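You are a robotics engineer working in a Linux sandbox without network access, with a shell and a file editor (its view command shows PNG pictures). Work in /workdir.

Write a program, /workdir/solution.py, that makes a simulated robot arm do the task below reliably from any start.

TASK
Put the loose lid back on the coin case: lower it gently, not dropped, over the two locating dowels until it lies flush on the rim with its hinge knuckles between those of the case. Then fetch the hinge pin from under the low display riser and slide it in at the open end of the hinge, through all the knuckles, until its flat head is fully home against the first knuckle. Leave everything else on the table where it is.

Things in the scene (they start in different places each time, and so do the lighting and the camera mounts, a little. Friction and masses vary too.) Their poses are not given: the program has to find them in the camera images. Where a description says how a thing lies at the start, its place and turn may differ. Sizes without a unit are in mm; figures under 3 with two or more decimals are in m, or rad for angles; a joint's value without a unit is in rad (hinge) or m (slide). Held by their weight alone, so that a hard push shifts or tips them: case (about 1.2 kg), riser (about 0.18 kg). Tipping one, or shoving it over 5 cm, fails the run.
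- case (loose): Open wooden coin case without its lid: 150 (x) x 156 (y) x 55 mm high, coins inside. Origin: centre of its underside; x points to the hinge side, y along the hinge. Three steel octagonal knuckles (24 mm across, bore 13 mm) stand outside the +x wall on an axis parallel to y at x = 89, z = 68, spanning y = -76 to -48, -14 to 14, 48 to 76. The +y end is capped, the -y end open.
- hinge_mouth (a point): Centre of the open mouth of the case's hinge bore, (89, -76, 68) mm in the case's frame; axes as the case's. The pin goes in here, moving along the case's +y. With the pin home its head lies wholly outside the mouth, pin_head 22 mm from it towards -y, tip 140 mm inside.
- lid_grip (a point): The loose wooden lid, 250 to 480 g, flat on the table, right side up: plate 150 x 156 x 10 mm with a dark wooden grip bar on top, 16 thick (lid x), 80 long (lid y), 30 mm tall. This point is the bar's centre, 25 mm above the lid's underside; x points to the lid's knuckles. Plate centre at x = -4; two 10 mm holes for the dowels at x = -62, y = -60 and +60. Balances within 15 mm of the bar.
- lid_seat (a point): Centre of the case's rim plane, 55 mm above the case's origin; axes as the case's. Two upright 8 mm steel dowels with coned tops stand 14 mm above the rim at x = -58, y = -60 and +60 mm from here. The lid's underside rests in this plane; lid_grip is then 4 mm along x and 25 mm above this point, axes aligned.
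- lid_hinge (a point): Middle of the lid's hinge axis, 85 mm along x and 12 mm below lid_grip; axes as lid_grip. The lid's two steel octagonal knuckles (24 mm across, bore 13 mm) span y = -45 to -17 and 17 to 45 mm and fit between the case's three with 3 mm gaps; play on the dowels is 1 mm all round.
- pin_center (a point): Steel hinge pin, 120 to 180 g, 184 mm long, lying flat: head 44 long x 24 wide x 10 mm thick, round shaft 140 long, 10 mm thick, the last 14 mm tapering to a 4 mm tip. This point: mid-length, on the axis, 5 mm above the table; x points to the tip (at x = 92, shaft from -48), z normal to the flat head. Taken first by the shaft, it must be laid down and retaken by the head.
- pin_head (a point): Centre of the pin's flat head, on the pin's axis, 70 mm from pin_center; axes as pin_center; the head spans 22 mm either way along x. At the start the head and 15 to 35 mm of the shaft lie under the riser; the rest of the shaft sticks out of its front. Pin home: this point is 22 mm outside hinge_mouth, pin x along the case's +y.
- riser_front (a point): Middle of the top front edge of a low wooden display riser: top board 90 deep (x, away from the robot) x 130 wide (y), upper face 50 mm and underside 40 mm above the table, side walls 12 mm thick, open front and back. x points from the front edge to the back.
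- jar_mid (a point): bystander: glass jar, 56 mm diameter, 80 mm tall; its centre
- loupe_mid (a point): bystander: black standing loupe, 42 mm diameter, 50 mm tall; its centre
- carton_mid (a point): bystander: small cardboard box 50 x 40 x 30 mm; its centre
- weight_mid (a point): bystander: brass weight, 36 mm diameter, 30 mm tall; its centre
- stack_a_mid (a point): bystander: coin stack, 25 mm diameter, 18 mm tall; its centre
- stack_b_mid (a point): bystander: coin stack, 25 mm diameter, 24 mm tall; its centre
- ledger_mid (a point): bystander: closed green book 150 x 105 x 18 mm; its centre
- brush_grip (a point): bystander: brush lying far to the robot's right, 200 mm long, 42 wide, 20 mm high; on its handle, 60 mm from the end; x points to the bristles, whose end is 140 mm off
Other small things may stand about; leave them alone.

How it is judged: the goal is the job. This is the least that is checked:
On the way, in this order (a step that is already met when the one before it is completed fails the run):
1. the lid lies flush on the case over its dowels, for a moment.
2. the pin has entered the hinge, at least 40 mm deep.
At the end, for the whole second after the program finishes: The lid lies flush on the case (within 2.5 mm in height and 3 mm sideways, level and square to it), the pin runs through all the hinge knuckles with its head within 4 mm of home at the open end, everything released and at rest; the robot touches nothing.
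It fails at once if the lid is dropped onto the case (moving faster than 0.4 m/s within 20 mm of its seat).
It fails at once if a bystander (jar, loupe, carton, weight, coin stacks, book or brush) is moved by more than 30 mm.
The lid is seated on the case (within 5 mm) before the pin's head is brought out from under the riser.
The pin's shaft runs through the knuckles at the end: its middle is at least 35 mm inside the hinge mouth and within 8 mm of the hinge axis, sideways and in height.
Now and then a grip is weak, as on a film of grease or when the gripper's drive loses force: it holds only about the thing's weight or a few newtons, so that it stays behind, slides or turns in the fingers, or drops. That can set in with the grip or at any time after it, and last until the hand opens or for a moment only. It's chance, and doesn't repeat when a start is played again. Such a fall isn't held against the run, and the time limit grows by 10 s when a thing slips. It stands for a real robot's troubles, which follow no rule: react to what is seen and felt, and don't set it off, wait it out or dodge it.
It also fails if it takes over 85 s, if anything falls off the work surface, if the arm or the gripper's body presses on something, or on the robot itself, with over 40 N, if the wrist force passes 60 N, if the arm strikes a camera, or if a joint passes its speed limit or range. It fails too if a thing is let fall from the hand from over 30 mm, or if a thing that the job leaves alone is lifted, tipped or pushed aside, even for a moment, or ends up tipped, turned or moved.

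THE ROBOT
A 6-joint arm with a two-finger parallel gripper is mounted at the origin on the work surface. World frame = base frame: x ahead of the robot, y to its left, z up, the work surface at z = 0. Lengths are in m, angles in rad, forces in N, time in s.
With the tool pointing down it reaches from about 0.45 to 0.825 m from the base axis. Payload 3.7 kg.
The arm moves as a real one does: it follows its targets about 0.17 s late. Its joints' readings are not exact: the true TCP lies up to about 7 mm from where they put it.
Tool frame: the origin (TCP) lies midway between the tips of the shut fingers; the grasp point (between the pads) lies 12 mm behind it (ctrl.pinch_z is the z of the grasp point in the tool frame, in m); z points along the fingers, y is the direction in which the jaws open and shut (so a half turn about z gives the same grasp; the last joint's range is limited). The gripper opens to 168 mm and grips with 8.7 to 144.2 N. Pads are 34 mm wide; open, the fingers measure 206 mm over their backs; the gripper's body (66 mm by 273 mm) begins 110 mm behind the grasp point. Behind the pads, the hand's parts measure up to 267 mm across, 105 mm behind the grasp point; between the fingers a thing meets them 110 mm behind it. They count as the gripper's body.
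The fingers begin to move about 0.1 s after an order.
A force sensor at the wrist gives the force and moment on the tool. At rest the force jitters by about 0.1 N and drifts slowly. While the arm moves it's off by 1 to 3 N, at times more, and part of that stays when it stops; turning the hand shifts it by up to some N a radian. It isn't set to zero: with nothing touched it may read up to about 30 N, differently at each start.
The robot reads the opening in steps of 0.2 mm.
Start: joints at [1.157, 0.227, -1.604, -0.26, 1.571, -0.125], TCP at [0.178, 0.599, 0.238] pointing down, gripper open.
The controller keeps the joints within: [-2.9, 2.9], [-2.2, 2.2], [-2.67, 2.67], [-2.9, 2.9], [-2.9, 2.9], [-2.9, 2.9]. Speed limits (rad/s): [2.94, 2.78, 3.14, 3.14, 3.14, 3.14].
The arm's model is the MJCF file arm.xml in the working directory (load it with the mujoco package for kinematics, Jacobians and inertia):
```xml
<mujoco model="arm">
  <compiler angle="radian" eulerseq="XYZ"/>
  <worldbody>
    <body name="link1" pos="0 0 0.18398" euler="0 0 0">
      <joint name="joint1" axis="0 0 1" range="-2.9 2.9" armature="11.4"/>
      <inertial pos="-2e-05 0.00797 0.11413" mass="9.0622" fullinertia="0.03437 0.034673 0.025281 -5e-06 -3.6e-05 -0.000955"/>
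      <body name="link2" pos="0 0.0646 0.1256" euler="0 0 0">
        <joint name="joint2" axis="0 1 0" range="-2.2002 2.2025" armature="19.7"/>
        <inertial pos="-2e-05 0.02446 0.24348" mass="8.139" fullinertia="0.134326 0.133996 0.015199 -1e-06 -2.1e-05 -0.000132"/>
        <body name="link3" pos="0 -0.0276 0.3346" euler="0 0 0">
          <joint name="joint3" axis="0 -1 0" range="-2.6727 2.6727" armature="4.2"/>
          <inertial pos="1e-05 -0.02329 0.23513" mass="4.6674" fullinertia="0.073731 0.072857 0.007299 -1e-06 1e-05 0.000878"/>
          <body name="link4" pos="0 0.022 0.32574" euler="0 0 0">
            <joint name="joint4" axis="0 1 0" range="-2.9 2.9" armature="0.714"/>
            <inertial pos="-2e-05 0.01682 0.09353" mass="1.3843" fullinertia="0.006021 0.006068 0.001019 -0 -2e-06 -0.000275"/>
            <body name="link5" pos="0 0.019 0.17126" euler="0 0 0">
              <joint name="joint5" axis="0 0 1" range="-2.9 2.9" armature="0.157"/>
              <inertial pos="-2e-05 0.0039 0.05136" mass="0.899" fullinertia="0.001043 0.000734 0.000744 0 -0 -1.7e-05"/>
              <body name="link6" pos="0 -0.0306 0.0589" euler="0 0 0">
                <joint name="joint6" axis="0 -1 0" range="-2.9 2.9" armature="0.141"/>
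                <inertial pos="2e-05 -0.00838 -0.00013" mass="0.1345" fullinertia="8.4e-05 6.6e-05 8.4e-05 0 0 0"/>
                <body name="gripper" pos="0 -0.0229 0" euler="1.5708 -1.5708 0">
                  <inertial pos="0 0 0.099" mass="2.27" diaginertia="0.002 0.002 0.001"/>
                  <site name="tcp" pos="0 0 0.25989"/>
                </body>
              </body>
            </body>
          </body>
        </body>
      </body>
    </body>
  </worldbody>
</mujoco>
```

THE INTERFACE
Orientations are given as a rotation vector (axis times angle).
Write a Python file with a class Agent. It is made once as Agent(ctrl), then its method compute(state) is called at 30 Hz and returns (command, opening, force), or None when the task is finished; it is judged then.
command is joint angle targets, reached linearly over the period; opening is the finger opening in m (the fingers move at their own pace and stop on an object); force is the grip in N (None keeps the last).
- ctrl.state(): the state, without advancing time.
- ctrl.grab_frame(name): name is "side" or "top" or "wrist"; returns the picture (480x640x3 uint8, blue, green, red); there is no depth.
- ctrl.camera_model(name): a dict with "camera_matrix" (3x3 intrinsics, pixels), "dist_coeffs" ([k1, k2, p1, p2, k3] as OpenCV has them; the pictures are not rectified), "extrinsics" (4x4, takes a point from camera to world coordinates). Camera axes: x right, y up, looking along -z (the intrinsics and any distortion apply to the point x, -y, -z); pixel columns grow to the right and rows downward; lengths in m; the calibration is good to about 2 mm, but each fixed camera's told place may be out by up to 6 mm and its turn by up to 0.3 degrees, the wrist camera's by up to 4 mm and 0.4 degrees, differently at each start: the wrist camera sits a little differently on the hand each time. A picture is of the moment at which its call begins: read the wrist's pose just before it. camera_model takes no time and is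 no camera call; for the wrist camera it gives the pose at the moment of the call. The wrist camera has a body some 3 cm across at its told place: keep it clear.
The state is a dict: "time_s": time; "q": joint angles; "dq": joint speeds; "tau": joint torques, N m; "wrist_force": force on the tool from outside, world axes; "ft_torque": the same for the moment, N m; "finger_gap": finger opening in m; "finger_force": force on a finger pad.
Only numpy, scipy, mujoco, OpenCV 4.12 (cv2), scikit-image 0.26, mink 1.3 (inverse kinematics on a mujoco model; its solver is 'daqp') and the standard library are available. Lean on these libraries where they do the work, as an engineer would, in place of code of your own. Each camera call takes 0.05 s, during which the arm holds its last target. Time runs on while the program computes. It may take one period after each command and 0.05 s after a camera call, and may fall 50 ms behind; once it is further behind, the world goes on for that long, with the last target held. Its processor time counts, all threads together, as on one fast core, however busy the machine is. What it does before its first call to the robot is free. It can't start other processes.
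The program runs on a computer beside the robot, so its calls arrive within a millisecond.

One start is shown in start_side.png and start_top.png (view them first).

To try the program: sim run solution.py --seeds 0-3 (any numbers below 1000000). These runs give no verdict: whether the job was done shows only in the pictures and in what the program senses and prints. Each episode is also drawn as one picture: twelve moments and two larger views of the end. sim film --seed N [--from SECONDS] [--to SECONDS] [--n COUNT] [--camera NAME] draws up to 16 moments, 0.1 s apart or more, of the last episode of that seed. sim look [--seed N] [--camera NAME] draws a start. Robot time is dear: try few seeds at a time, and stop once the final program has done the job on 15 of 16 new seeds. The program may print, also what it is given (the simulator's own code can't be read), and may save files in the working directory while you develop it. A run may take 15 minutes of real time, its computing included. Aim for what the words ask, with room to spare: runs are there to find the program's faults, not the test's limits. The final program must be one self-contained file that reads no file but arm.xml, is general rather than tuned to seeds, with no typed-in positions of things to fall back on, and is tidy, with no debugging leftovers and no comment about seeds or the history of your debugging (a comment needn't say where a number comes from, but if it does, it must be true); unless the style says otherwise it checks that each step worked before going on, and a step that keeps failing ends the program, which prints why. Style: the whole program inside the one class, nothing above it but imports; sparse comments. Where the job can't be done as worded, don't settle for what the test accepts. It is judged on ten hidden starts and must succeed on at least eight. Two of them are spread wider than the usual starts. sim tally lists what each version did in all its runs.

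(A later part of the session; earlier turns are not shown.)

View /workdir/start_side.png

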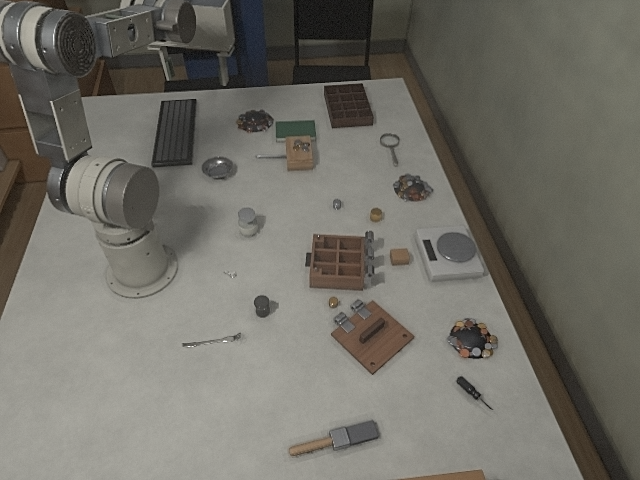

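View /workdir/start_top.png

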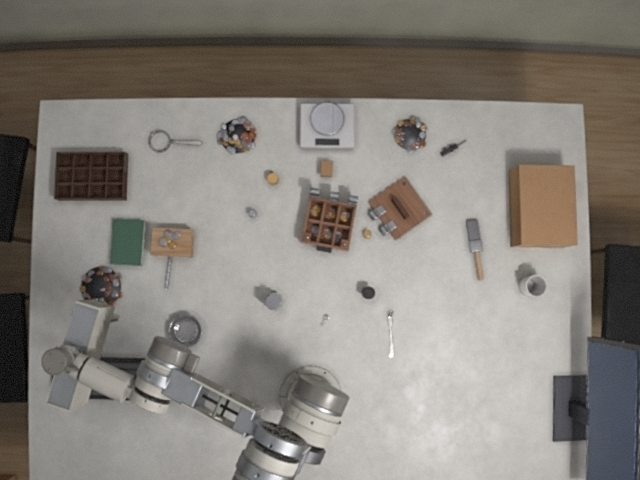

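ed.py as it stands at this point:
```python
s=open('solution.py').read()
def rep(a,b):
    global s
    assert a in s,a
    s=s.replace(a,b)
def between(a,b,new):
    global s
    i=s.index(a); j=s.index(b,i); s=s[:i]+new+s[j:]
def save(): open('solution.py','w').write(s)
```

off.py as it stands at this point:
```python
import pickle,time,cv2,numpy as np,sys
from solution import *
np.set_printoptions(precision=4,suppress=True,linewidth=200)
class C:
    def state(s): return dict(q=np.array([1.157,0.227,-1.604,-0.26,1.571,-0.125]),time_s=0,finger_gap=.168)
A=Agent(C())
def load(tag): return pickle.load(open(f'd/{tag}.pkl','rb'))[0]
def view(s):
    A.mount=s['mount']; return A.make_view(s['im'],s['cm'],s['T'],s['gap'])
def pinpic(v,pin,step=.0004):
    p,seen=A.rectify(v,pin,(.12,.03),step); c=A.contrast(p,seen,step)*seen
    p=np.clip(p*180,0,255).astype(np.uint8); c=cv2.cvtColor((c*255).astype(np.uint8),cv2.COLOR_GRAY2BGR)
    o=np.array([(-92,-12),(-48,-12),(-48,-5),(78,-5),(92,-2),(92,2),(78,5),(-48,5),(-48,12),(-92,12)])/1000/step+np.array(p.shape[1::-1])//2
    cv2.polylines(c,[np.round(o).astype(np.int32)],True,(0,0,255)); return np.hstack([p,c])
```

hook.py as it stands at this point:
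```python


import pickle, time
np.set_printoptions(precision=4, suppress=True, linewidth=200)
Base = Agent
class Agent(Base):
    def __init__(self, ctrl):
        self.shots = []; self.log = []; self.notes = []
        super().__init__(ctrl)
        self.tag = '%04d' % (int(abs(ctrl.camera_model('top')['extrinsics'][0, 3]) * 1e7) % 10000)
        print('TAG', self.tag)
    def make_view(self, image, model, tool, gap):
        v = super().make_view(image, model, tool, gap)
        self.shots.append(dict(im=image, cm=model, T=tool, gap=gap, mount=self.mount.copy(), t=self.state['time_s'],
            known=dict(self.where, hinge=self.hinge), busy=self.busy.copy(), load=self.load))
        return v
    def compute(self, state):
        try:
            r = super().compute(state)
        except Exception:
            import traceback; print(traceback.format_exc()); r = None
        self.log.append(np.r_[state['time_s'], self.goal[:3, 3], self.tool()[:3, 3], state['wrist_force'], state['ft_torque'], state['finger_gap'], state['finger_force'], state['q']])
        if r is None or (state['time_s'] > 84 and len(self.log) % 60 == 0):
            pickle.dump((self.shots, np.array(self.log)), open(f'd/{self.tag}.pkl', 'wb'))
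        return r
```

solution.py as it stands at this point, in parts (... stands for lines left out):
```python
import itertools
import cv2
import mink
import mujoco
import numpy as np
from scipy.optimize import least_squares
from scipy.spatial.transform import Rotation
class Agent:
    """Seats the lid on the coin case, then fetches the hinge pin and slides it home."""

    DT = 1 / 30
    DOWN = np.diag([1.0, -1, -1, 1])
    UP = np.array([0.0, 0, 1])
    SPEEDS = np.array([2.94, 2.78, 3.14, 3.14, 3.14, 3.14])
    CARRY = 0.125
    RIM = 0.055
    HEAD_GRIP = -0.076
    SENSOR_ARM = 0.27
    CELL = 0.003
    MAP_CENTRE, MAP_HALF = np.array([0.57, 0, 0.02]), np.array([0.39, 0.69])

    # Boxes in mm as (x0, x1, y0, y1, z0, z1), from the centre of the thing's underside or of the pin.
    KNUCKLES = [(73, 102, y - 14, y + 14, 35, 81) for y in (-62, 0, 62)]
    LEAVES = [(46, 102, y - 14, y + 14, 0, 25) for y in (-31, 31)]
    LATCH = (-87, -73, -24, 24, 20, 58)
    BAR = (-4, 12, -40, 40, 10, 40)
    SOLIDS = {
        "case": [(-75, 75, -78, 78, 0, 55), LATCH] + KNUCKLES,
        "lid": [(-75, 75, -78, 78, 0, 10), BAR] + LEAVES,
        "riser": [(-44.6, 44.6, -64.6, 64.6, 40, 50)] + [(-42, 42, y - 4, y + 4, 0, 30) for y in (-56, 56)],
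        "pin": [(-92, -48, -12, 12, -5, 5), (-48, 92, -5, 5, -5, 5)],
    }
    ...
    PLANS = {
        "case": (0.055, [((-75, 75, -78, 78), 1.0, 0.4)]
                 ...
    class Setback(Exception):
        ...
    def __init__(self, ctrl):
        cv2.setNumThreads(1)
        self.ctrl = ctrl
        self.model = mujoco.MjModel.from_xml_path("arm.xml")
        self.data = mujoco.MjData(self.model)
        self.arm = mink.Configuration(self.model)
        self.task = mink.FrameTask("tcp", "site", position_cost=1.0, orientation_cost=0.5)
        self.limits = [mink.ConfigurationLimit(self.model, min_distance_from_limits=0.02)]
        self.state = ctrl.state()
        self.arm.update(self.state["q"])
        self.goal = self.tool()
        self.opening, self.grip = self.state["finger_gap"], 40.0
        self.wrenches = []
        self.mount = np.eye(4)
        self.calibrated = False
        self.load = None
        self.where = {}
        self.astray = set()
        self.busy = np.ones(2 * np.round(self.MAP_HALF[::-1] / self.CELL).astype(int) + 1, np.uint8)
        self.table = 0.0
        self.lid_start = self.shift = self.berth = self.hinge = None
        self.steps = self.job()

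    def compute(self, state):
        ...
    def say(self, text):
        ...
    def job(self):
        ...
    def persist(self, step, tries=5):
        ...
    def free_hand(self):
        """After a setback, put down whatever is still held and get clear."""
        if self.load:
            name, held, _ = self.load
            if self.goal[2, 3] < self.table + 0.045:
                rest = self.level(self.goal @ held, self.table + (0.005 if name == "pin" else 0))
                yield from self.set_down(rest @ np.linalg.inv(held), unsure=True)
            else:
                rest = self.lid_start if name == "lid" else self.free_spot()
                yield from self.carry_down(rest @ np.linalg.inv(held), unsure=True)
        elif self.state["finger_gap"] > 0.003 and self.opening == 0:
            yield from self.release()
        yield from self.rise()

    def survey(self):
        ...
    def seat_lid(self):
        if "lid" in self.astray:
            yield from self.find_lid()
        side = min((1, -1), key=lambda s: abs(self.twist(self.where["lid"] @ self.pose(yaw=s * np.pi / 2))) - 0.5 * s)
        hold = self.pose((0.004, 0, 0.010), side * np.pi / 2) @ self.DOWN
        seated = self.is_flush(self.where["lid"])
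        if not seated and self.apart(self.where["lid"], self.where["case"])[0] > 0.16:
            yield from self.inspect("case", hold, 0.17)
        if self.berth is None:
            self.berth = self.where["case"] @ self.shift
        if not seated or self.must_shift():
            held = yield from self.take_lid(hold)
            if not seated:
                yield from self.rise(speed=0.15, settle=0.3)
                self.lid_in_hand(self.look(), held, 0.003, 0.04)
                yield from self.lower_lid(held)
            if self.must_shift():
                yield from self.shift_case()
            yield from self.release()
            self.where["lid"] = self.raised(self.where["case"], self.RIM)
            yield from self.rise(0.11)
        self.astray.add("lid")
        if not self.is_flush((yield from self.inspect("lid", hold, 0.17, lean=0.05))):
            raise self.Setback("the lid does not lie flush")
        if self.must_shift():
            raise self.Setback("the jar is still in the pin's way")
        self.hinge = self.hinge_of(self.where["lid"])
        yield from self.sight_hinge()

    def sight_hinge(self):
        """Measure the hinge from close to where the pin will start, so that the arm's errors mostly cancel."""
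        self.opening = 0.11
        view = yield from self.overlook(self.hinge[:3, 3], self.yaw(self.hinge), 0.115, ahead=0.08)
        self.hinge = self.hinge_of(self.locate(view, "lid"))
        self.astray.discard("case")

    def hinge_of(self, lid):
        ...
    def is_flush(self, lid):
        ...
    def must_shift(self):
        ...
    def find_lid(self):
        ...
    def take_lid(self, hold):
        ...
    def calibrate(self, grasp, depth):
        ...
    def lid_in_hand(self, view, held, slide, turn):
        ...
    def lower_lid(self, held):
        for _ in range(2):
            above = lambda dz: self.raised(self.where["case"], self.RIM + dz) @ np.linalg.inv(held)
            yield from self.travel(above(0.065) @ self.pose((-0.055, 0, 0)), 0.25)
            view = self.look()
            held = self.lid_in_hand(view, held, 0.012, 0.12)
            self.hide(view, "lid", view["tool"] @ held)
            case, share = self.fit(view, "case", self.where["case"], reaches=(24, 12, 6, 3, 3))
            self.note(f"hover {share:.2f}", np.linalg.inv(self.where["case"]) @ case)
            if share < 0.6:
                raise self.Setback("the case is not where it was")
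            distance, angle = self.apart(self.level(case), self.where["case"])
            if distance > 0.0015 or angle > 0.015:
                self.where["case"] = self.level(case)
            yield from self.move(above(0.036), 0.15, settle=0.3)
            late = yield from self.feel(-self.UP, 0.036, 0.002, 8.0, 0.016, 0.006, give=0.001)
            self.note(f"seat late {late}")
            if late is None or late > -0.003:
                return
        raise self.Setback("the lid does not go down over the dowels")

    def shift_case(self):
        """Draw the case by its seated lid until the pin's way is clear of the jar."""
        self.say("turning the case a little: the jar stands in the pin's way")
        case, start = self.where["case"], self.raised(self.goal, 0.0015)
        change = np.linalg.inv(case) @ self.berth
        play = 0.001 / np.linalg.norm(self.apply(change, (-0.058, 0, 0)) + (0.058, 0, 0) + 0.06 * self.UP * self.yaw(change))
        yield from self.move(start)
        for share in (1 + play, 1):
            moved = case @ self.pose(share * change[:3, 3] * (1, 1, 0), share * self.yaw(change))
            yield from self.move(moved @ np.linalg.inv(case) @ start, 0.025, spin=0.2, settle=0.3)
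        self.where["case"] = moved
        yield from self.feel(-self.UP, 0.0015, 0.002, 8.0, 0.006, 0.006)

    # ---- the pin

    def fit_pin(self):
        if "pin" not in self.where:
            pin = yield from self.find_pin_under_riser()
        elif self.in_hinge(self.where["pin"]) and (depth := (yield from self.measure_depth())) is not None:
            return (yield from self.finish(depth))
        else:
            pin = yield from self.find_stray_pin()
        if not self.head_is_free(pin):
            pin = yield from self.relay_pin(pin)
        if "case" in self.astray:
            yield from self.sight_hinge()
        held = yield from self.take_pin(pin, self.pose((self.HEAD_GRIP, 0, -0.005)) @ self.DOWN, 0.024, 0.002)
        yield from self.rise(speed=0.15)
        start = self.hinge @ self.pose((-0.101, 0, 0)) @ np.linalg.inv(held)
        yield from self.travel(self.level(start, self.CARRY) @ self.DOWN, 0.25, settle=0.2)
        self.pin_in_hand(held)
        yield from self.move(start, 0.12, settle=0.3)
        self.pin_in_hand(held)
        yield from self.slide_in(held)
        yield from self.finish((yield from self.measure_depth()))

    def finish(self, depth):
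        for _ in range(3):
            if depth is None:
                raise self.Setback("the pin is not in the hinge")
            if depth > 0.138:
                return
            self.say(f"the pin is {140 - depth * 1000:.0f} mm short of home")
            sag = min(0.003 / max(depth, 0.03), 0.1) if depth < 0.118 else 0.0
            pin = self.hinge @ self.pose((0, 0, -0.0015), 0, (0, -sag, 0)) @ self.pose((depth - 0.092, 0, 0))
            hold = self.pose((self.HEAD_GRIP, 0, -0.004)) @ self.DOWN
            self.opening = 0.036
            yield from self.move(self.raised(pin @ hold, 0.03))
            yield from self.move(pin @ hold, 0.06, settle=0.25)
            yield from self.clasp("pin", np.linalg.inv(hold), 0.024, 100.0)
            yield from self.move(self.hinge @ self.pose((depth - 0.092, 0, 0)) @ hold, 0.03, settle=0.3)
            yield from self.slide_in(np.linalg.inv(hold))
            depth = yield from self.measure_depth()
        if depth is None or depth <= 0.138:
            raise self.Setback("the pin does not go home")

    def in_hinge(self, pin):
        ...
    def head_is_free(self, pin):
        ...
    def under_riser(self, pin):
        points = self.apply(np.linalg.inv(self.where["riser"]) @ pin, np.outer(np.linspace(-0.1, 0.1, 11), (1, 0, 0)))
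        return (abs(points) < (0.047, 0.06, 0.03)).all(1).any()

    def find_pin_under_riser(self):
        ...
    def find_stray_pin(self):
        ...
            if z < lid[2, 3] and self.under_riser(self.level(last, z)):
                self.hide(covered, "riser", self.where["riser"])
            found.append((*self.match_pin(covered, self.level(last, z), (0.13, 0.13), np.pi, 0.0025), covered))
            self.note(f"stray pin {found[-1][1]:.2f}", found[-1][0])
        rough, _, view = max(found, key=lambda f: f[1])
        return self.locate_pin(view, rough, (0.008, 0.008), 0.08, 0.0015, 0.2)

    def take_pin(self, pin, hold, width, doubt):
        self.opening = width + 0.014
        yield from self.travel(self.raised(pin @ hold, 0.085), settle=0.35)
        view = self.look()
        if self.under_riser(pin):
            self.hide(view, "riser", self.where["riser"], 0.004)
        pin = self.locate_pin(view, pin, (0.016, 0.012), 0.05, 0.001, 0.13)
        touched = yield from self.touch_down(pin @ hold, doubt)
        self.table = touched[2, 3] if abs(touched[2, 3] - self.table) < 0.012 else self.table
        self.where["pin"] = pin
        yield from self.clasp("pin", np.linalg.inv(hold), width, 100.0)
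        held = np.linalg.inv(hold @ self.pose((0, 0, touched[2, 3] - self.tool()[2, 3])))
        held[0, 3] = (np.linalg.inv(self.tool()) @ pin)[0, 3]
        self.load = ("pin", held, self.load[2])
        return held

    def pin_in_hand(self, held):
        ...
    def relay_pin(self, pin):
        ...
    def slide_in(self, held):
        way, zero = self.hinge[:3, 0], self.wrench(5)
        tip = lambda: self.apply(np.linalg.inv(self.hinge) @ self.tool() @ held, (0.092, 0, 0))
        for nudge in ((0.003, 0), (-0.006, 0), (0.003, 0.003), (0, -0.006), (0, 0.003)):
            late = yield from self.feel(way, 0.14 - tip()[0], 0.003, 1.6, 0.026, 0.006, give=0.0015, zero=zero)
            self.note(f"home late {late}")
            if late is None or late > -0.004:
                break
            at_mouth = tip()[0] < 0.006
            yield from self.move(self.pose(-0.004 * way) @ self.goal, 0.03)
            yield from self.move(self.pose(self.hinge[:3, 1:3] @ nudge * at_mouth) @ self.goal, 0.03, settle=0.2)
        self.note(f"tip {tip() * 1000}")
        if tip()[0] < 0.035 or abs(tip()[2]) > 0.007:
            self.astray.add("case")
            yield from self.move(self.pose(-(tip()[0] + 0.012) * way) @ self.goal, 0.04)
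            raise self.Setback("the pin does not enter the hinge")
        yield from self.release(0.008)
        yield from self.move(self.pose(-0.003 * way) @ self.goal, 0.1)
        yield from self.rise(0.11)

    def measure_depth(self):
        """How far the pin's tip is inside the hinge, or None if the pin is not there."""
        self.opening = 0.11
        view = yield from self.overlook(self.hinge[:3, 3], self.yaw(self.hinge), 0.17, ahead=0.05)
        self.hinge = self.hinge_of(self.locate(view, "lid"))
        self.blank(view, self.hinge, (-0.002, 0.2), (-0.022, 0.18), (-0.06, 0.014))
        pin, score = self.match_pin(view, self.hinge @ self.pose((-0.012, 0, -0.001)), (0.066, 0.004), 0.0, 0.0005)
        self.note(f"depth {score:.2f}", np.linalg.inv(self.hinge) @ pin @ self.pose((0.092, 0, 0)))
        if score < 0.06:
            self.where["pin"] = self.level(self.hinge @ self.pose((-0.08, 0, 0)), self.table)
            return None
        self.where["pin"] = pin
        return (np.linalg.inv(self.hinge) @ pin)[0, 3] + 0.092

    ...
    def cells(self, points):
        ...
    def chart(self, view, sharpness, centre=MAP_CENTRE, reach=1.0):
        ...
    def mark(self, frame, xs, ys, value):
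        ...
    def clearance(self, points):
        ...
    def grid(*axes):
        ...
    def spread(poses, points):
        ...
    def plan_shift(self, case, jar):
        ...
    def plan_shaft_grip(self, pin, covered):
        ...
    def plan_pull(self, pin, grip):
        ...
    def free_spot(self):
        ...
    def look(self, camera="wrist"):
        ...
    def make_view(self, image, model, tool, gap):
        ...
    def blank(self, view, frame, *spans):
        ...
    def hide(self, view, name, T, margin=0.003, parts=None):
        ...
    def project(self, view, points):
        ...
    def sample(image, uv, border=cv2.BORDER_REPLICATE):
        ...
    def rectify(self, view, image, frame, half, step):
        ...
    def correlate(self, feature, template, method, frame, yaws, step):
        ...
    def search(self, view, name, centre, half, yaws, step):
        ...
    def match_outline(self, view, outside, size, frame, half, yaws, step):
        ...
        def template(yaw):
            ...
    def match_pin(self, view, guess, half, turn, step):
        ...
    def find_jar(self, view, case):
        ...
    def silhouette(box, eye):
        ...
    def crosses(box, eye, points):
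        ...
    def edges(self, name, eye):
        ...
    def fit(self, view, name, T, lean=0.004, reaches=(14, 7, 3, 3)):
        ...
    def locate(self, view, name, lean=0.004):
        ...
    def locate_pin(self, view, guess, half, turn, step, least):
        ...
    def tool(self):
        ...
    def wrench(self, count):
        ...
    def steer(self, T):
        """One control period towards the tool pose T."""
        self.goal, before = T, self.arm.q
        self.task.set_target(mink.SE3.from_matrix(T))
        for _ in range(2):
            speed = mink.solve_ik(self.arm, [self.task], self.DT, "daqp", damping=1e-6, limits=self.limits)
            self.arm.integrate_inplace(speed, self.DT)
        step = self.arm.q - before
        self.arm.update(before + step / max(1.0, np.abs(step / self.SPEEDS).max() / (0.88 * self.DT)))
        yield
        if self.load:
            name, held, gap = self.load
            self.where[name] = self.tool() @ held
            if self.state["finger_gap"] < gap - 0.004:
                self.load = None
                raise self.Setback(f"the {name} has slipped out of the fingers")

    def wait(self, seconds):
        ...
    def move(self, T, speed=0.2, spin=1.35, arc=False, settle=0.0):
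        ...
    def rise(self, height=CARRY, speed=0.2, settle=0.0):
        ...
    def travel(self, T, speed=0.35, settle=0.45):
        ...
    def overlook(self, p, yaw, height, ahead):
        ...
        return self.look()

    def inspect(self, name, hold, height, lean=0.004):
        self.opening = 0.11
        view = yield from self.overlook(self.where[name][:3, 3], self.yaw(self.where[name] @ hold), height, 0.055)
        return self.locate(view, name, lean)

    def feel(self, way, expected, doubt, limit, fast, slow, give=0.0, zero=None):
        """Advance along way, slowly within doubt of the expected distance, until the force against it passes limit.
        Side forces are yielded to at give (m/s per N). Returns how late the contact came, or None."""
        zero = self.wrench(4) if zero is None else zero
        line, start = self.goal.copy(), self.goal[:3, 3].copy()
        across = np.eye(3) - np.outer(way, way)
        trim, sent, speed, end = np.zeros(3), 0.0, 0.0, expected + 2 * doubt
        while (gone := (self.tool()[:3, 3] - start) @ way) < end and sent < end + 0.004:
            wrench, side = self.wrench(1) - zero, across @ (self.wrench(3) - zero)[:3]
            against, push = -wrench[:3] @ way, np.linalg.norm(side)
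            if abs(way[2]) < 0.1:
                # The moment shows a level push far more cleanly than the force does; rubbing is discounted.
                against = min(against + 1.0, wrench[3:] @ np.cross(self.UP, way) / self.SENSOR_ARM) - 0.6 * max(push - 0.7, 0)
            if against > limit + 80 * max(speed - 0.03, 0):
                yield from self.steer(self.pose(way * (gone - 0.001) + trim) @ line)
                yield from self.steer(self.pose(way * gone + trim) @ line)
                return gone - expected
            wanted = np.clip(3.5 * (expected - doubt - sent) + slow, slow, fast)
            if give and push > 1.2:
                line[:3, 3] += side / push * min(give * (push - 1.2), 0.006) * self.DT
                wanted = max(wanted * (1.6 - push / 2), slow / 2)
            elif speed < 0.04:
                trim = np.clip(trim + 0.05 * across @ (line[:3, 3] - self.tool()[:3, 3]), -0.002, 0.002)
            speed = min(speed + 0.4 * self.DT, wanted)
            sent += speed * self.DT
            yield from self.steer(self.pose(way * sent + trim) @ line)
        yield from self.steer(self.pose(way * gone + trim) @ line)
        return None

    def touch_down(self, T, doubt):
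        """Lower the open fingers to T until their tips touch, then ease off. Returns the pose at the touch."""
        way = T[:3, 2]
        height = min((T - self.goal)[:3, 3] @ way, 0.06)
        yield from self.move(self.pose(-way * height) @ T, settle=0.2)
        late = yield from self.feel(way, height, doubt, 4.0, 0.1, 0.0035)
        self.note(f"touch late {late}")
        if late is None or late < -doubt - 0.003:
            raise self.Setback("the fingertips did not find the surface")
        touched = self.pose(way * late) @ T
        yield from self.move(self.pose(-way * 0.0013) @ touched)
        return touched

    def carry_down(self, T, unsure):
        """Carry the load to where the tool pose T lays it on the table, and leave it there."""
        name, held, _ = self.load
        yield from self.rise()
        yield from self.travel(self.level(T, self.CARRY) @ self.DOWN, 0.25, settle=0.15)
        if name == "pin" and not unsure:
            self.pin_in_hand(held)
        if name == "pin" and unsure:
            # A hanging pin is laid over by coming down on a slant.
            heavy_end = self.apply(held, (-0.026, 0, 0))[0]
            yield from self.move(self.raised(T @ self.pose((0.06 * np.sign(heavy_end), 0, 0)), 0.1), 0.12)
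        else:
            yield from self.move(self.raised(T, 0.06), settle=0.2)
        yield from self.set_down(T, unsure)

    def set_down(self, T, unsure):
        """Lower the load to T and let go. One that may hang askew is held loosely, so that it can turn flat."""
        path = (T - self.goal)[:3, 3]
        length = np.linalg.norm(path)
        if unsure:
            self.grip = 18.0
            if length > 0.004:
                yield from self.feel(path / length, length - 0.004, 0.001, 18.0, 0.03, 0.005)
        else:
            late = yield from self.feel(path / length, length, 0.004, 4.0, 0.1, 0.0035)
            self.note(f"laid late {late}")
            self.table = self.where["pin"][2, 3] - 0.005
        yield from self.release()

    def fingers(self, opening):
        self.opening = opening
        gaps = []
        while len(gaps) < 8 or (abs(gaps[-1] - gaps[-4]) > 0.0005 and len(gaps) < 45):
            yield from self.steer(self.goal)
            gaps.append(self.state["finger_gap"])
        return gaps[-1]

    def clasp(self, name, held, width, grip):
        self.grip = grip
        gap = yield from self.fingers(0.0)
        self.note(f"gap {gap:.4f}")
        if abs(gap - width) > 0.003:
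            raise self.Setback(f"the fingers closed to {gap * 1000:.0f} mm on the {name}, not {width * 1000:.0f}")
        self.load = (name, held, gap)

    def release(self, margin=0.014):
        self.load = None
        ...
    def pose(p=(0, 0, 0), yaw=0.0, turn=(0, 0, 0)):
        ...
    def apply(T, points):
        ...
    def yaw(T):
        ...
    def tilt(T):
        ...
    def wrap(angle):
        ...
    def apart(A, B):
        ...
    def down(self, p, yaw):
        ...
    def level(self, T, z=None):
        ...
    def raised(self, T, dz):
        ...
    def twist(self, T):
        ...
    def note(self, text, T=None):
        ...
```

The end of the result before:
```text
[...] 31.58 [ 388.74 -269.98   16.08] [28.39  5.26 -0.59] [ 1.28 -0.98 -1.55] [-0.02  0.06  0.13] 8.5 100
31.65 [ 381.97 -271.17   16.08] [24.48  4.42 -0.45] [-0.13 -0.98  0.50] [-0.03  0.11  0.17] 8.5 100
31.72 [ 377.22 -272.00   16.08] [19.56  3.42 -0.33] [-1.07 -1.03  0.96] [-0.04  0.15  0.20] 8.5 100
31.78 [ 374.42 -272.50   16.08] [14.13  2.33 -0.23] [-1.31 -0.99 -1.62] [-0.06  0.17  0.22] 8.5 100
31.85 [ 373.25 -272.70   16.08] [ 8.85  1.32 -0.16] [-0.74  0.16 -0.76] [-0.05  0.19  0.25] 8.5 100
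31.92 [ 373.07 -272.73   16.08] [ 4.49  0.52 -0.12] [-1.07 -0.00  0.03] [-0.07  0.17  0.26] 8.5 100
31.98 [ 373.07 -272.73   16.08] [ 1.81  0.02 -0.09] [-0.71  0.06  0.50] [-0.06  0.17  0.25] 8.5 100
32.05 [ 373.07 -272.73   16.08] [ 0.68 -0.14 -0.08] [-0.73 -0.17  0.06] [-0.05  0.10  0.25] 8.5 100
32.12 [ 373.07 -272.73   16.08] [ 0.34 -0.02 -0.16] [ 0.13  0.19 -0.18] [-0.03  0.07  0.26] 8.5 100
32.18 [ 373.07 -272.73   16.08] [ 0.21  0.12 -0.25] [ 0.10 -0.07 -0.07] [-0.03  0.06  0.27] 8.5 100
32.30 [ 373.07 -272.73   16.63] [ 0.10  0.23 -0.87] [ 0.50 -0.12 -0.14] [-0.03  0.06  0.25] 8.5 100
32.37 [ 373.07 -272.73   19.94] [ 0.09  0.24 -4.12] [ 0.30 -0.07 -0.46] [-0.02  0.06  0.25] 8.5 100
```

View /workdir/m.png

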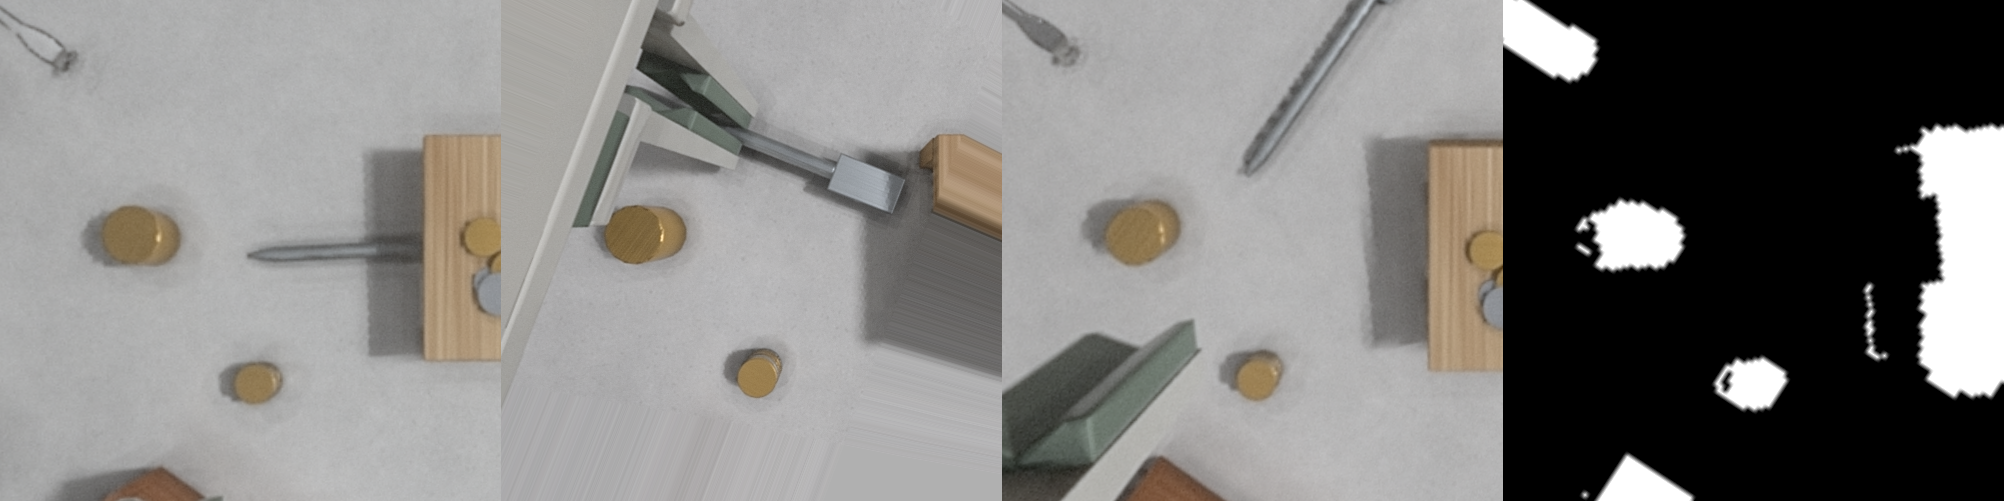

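```bash
cd /workdir; python - <<'E'
from ed import *
# hinge height from the full view
rep("""        self.hinge = self.hinge_of(self.locate(view, "lid"))
        self.astray.discard("case")
""","""        self.refit_hinge(view)

    def refit_hinge(self, view):
        height = self.where["lid"][2, 3]
        self.where["lid"] = self.level(self.locate(view, "lid"), height)
        self.hinge = self.hinge_of(self.where["lid"])
        self.astray.discard("case")
""")
rep("""        self.hinge = self.hinge_of(self.locate(view, "lid"))
        self.blank""","""        self.refit_hinge(view)
        self.blank""")
between("    def fit_pin(self):","    def finish(",'''    def fit_pin(self):
        pin = self.where.get("pin")
        if pin is None:
            pin = yield from self.find_pin_under_riser()
        elif self.in_hinge(pin) and (depth := (yield from self.measure_depth())) is not None:
            return (yield from self.finish(depth))
        elif "pin" in self.astray:
            pin = yield from self.find_stray_pin()
        if not self.head_is_free(pin):
            yield from self.relay_pin(pin)
        if "case" in self.astray:
            yield from self.sight_hinge()
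        held = yield from self.take_pin(self.pose((self.HEAD_GRIP, 0, -0.005)) @ self.DOWN, 0.024, 0.002, 0.04)
        yield from self.rise(speed=0.15)
        start = self.hinge @ self.pose((-0.101, 0, 0)) @ np.linalg.inv(held)
        yield from self.travel(self.level(start, self.CARRY) @ self.DOWN, 0.25, settle=0.15)
        self.check_pin_level(held)
        yield from self.move(start, 0.12, settle=0.35)
        self.check_pin_level(held)
        yield from self.slide_in(held)
        yield from self.finish((yield from self.measure_depth()))

''')
between("    def take_pin(","    def measure_depth(",'''    def take_pin(self, hold, width, doubt, slack):
        """Grip the pin, which may lie up to slack along its axis from where it was last known."""
        self.astray.add("pin")
        self.opening = width + 0.014
        pin = self.where["pin"]
        yield from self.travel(self.raised(pin @ hold, 0.085), settle=0.35)
        view = self.look()
        if self.under_riser(pin):
            self.hide(view, "riser", self.where["riser"], 0.004)
        rough, _ = self.match_pin(view, pin, (slack, 0.014), 0.1, 0.0015)
        pin = self.locate_pin(view, rough, (min(slack, 0.003), 0.002), 0.015, 0.0008, 0.13)
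        touched = yield from self.touch_down(pin @ hold, doubt)
        if abs(touched[2, 3] - self.table) < 0.012:
            self.table = touched[2, 3]
        yield from self.clasp("pin", np.linalg.inv(hold), width, 100.0)
        held = np.linalg.inv(hold @ self.pose((0, 0, touched[2, 3] - self.tool()[2, 3])))
        held[0, 3] = (np.linalg.inv(self.tool()) @ pin)[0, 3]
        self.load = ("pin", held, self.load[2])
        return held

    def check_pin_level(self, held):
        """A pin gripped by its head can only droop; try how well each droop explains the picture."""
        view = self.look()
        scores = [self.match_pin(view, view["tool"] @ self.pose(turn=(0, -droop, 0)) @ held, (0.002, 0.002), 0, 0.0006)[1]
                  for droop in (0, 0.06, 0.12, 0.2, 0.3)]
        self.note(f"droop {np.round(scores, 3)} weak {self.weakened}")
        if self.weakened or scores[0] < max(0.1, 0.88 * max(scores)):
            raise self.Setback("the pin has slipped in the fingers")

    def check_shaft_grip(self):
        """Update how far along its shaft the pin is held."""
        view, (name, held, gap) = self.look(), self.load
        pin, score = self.match_pin(view, view["tool"] @ held, (0.025, 0.002), 0.02, 0.001)
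        _, rival = self.match_pin(view, pin, (0.01, 0.01), 0.08, 0.001)
        self.note(f"shaft grip {score:.2f} {rival:.2f}", np.linalg.inv(view["tool"] @ held) @ pin)
        if score < max(0.07, 0.65 * rival):
            raise self.Setback("the pin has slipped in the fingers")
        held = held @ self.pose(((np.linalg.inv(view["tool"] @ held) @ pin)[0, 3], 0, 0))
        self.load, self.where["pin"] = (name, held, gap), view["tool"] @ held

    def relay_pin(self, pin):
        """Take the pin by its shaft and lay it down where its head can be gripped."""
        covered = self.under_riser(pin)
        hold = self.plan_shaft_grip(pin, covered)
        yield from self.take_pin(hold, 0.010, 0.004, 0.0)
        if covered:
            clear = self.plan_pull(self.where["pin"], hold[:3, 3]) @ hold
            yield from self.move(self.raised(self.goal, 0.018), 0.1, settle=0.1)
            yield from self.move(self.level(clear, self.goal[2, 3]) @ self.DOWN, 0.1, spin=0.6, settle=0.25)
            self.check_shaft_grip()
            if self.under_riser(self.where["pin"]):
                raise self.Setback("the pin's head is still under the riser")
        yield from self.rise(speed=0.15)
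        yield from self.carry_down(self.free_spot(), unsure=False)

    def slide_in(self, held):
        way, zero = self.hinge[:3, 0], self.wrench(4)
        tip = lambda: self.apply(np.linalg.inv(self.hinge) @ self.tool() @ held, (0.092, 0, 0))
        for _ in range(3):
            late = yield from self.feel(way, 0.14 - tip()[0], 0.002, 1.6, 0.026, 0.006, give=0.0015, zero=zero)
            self.note(f"home late {late}")
            if late is None or late > -0.004 or np.hypot(*tip()[1:]) > 0.005:
                break
            yield from self.move(self.pose(-0.004 * way) @ self.goal, 0.04)
        self.note(f"tip {tip() * 1000}")
        if tip()[0] < 0.035 or np.hypot(*tip()[1:]) > 0.005:
            self.astray.add("case")
            yield from self.move(self.pose(-(tip()[0] + 0.012) * way) @ self.goal, 0.05)
            raise self.Setback("the pin does not enter the hinge")
        yield from self.release(0.008)
        yield from self.move(self.pose(-0.003 * way) @ self.goal, 0.1)
        yield from self.rise(0.11)

''')
rep("np.linspace(-0.1, 0.1, 11)","np.linspace(-0.094, 0.094, 11)"); rep("(0.047, 0.06, 0.03)","(0.046, 0.06, 0.03)")
rep("""                rest = self.lid_start if name == "lid" else self.free_spot()
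                yield from self.carry_down(rest @ np.linalg.inv(held), unsure=True)
""","""                yield from self.carry_down(self.lid_start if name == "lid" else self.free_spot(), unsure=True)
""")
between("    def feel(","    def fingers(",'''    def feel(self, way, expected, doubt, limit, fast, slow, give=0.0, zero=None):
        """Advance along way, slowly within doubt of the expected distance, until a force against it passes limit.
        Side forces are yielded to at give (m/s per N). Returns how late the contact came, or None."""
        zero = self.wrench(4) if zero is None else zero
        line, start = self.goal.copy(), self.goal[:3, 3].copy()
        across = np.eye(3) - np.outer(way, way)
        trim, sent, speed, end = np.zeros(3), 0.0, 0.0, expected + doubt + 0.005
        while (gone := (self.tool()[:3, 3] - start) @ way) < end and sent < end + 0.004:
            wrench, side = self.wrench(1) - zero, across @ (self.wrench(3) - zero)[:3]
            against, push = -wrench[:3] @ way, np.linalg.norm(side)
            if abs(way[2]) < 0.1:
                # The moment shows a level push far more cleanly than the force does; rubbing is discounted.
                against = min(against + 1.0, wrench[3:] @ np.cross(self.UP, way) / self.SENSOR_ARM)
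                against -= 0.6 * max(push - 0.7, 0)
            else:
                # Meeting a surface is a sudden rise; drift and a load turning flat are slow ones.
                against = max((np.median(self.wrenches[-14:-4], axis=0) - self.wrench(1))[:3] @ way, against - 12)
            if against > limit + 80 * max(speed - 0.03, 0):
                yield from self.steer(self.pose(way * (gone - 0.001) + trim) @ line)
                yield from self.steer(self.pose(way * gone + trim) @ line)
                return gone - expected
            wanted = np.clip(3.5 * (expected - doubt - sent) + slow, slow, fast)
            if give and push > 1.2:
                line[:3, 3] += side / push * min(give * (push - 1.2), 0.006) * self.DT
                wanted = max(wanted * (1.6 - push / 2), slow / 2)
                if np.linalg.norm(line[:3, 3] - start) > 0.006:
                    yield from self.steer(self.pose(way * gone + trim) @ line)
                    return gone - expected
            elif speed < 0.04:
                trim = np.clip(trim + 0.05 * across @ (line[:3, 3] - self.tool()[:3, 3]), -0.002, 0.002)
            speed = min(speed + 0.4 * self.DT, wanted)
            sent += speed * self.DT
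            yield from self.steer(self.pose(way * sent + trim) @ line)
        yield from self.steer(self.pose(way * gone + trim) @ line)
        return None

    def touch_down(self, T, doubt):
        """Lower the open fingers to T until their tips touch, then ease off. Returns the pose at the touch."""
        way = T[:3, 2]
        height = min((T - self.goal)[:3, 3] @ way, 0.06)
        yield from self.move(self.pose(-way * height) @ T, settle=0.1)
        late = yield from self.feel(way, height, doubt, 4.0, 0.1, self.CREEP)
        self.note(f"touch late {late}")
        if late is None or late < -doubt - 0.003:
            raise self.Setback("the fingertips did not find the surface")
        touched = self.pose(way * late) @ T
        yield from self.move(self.pose(-way * 0.0013) @ touched)
        return touched

    def carry_down(self, rest, unsure):
        """Carry the load to the pose rest on the table, and leave it there."""
        name, held, _ = self.load
        T = rest @ np.linalg.inv(held)
        yield from self.rise()
        yield from self.travel(self.level(T, self.CARRY) @ self.DOWN, 0.25, settle=0.1)
        if name == "pin" and not unsure:
            self.check_shaft_grip()
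        if name == "pin" and unsure:
            # A hanging pin is laid over by coming down on a slant.
            heavy_end = self.apply(held, (-0.026, 0, 0))[0]
            yield from self.move(self.raised(T @ self.pose((0.05 * np.sign(heavy_end), 0, 0)), 0.1), 0.12)
        else:
            yield from self.move(self.raised(T, 0.06), settle=0.1)
        yield from self.set_down(T, unsure)
        if name == "pin":
            self.where["pin"] = self.level(self.where["pin"], self.table + 0.005)
            self.astray.discard("pin")
        yield from self.rise(self.table + 0.04)

    def set_down(self, T, unsure):
        """Lower the load to T and let go. One that may hang askew is held loosely, so that it can turn flat."""
        path = (T - self.goal)[:3, 3]
        length = np.linalg.norm(path)
        if not unsure:
            late = yield from self.feel(path / length, length, 0.004, 4.0, 0.1, self.CREEP)
            self.note(f"laid late {late}")
            if late is not None and late > -0.005:
                self.table -= late
        elif length > 0.008:
            self.grip = 18.0
            yield from self.feel(path / length, length - 0.007, 0.0, 12.0, 0.05, 0.005)
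        yield from self.release()

''')
rep("    CARRY = 0.125\n","    CREEP = 0.0032\n    CARRY = 0.125\n")
rep("""            self.where[name] = self.tool() @ held
""","""            self.where[name] = self.tool() @ held
            self.weakened |= self.state["finger_force"] < 0.6 * self.grip
""")
rep("        self.load = (name, held, gap)\n","        self.load, self.weakened = (name, held, gap), False\n")
rep("        self.load = None\n        self.where = {}","        self.load, self.weakened = None, False\n        self.where = {}")
rep("""                self.lid_in_hand(self.look(), held, 0.003, 0.04)
""","""                self.lid_in_hand(self.look(), held, 0.004, 0.05)
                if self.state["finger_force"] < 0.6 * self.grip:
                    raise self.Setback("the grip on the lid is weak")
""")
rep("self.feel(-self.UP, 0.036, 0.002, 8.0,","self.feel(-self.UP, 0.036, 0.003, 6.0,")
rep("if late is None or late > -0.003:\n                return","if late is None or late > -0.004:\n                return")
rep("self.feel(-self.UP, 0.0015, 0.002, 8.0,","self.feel(-self.UP, 0.0015, 0.002, 6.0,")
save()
s=open('hook.py').read()
s=s.replace("        self.log.append(","""        r = self.meddle(r)
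        self.log.append(""")
s=s.replace("    def compute(self, state):","""    def meddle(self, r):
        return r
    def compute(self, state):""")
open('hook.py','w').write(s)
E
python - <<'E'
from off import *
for t in ('5342','0282','6812','1471','9815','9850','2537'):
  for s in load(t):
    if s['load'] and s['load'][0]=='pin':
        A.look=lambda: view(s); A.load=s['load']; t0=time.time()
        try: A.check_pin_level(s['load'][1]) if s['load'][2]>.02 else A.check_shaft_grip()
        except Exception as e: print(t,e)
print(time.time()-t0)
E
```

```text
  0.0 s     shaft grip 0.15 0.15  [ 0. -1.  0.] [ 0.    0.   -1.15]
  0.0 s     shaft grip 0.24 0.24  [ 0.  0. -0.] [ 0.  0. -0.]
  0.0 s     droop [0.329 0.341 0.336 0.325 0.285] weak False
  0.0 s     droop [0.291 0.307 0.303 0.294 0.246] weak False
  0.0 s     droop [0.28  0.295 0.291 0.281 0.231] weak False
  0.0 s     droop [0.33  0.343 0.337 0.324 0.274] weak False
  0.0 s     droop [0.288 0.303 0.3   0.288 0.234] weak False
  0.0 s     droop [0.331 0.342 0.337 0.324 0.277] weak False
  0.0 s     droop [0.289 0.305 0.302 0.29  0.235] weak False
  0.0 s     shaft grip 0.13 0.13  [1. 0. 0.] [ 0.  0. -0.]
  0.0 s     shaft grip 0.29 0.29  [ 0.  0. -0.] [-0.  0. -0.]
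  0.0 s     droop [0.253 0.284 0.304 0.31  0.307] weak False
0282 the pin has slipped in the fingers
  0.0 s     droop [0.264 0.289 0.316 0.324 0.315] weak False
0282 the pin has slipped in the fingers
  0.0 s     shaft grip 0.14 0.14  [ 0. -0.  0.] [0. 0. 0.]
  0.0 s     shaft grip 0.28 0.28  [-1. -0.  0.] [0. 0. 0.]
  0.0 s     droop [0.259 0.254 0.243 0.22  0.197] weak False
  0.0 s     droop [0.24  0.232 0.217 0.2   0.183] weak False
  0.0 s     shaft grip 0.19 0.19  [-1. -0.  0.] [-0.  0. -0.]
  0.0 s     shaft grip 0.30 0.30  [-1.  0. -0.] [-0.  0. -0.]
  0.0 s     droop [0.315 0.318 0.301 0.275 0.261] weak False
  0.0 s     droop [0.308 0.313 0.296 0.264 0.247] weak False
  0.0 s     shaft grip 0.19 0.19  [ 5. -1.  0.] [0. 0. 0.]
  0.0 s     shaft grip 0.16 0.16  [ 0. -0.  0.] [-0.  0.  0.]
  0.0 s     droop [0.265 0.284 0.286 0.28  0.267] weak False
  0.0 s     droop [0.186 0.208 0.213 0.21  0.19 ] weak False
9815 the pin has slipped in the fingers
  0.0 s     shaft grip 0.22 0.22  [-18.  -0.  -0.] [0. 0. 0.]
  0.0 s     shaft grip 0.11 0.11  [ 0. -2.  0.] [ 0.    0.   -1.15]
  0.0 s     shaft grip 0.15 0.15  [-1.  1.  0.] [0.   0.   1.15]
  0.0 s     droop [0.318 0.326 0.314 0.293 0.263] weak False
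  0.0 s     droop [0.312 0.319 0.306 0.287 0.255] weak False
  0.0 s     shaft grip 0.18 0.18  [1. 0. 0.] [-0.  0. -0.]
  0.0 s     shaft grip 0.29 0.29  [-0. -0.  0.] [ 0.  0. -0.]
  0.0 s     droop [0.311 0.321 0.326 0.314 0.303] weak False
  0.0 s     droop [0.273 0.285 0.286 0.274 0.265] weak False
0.057515621185302734
```

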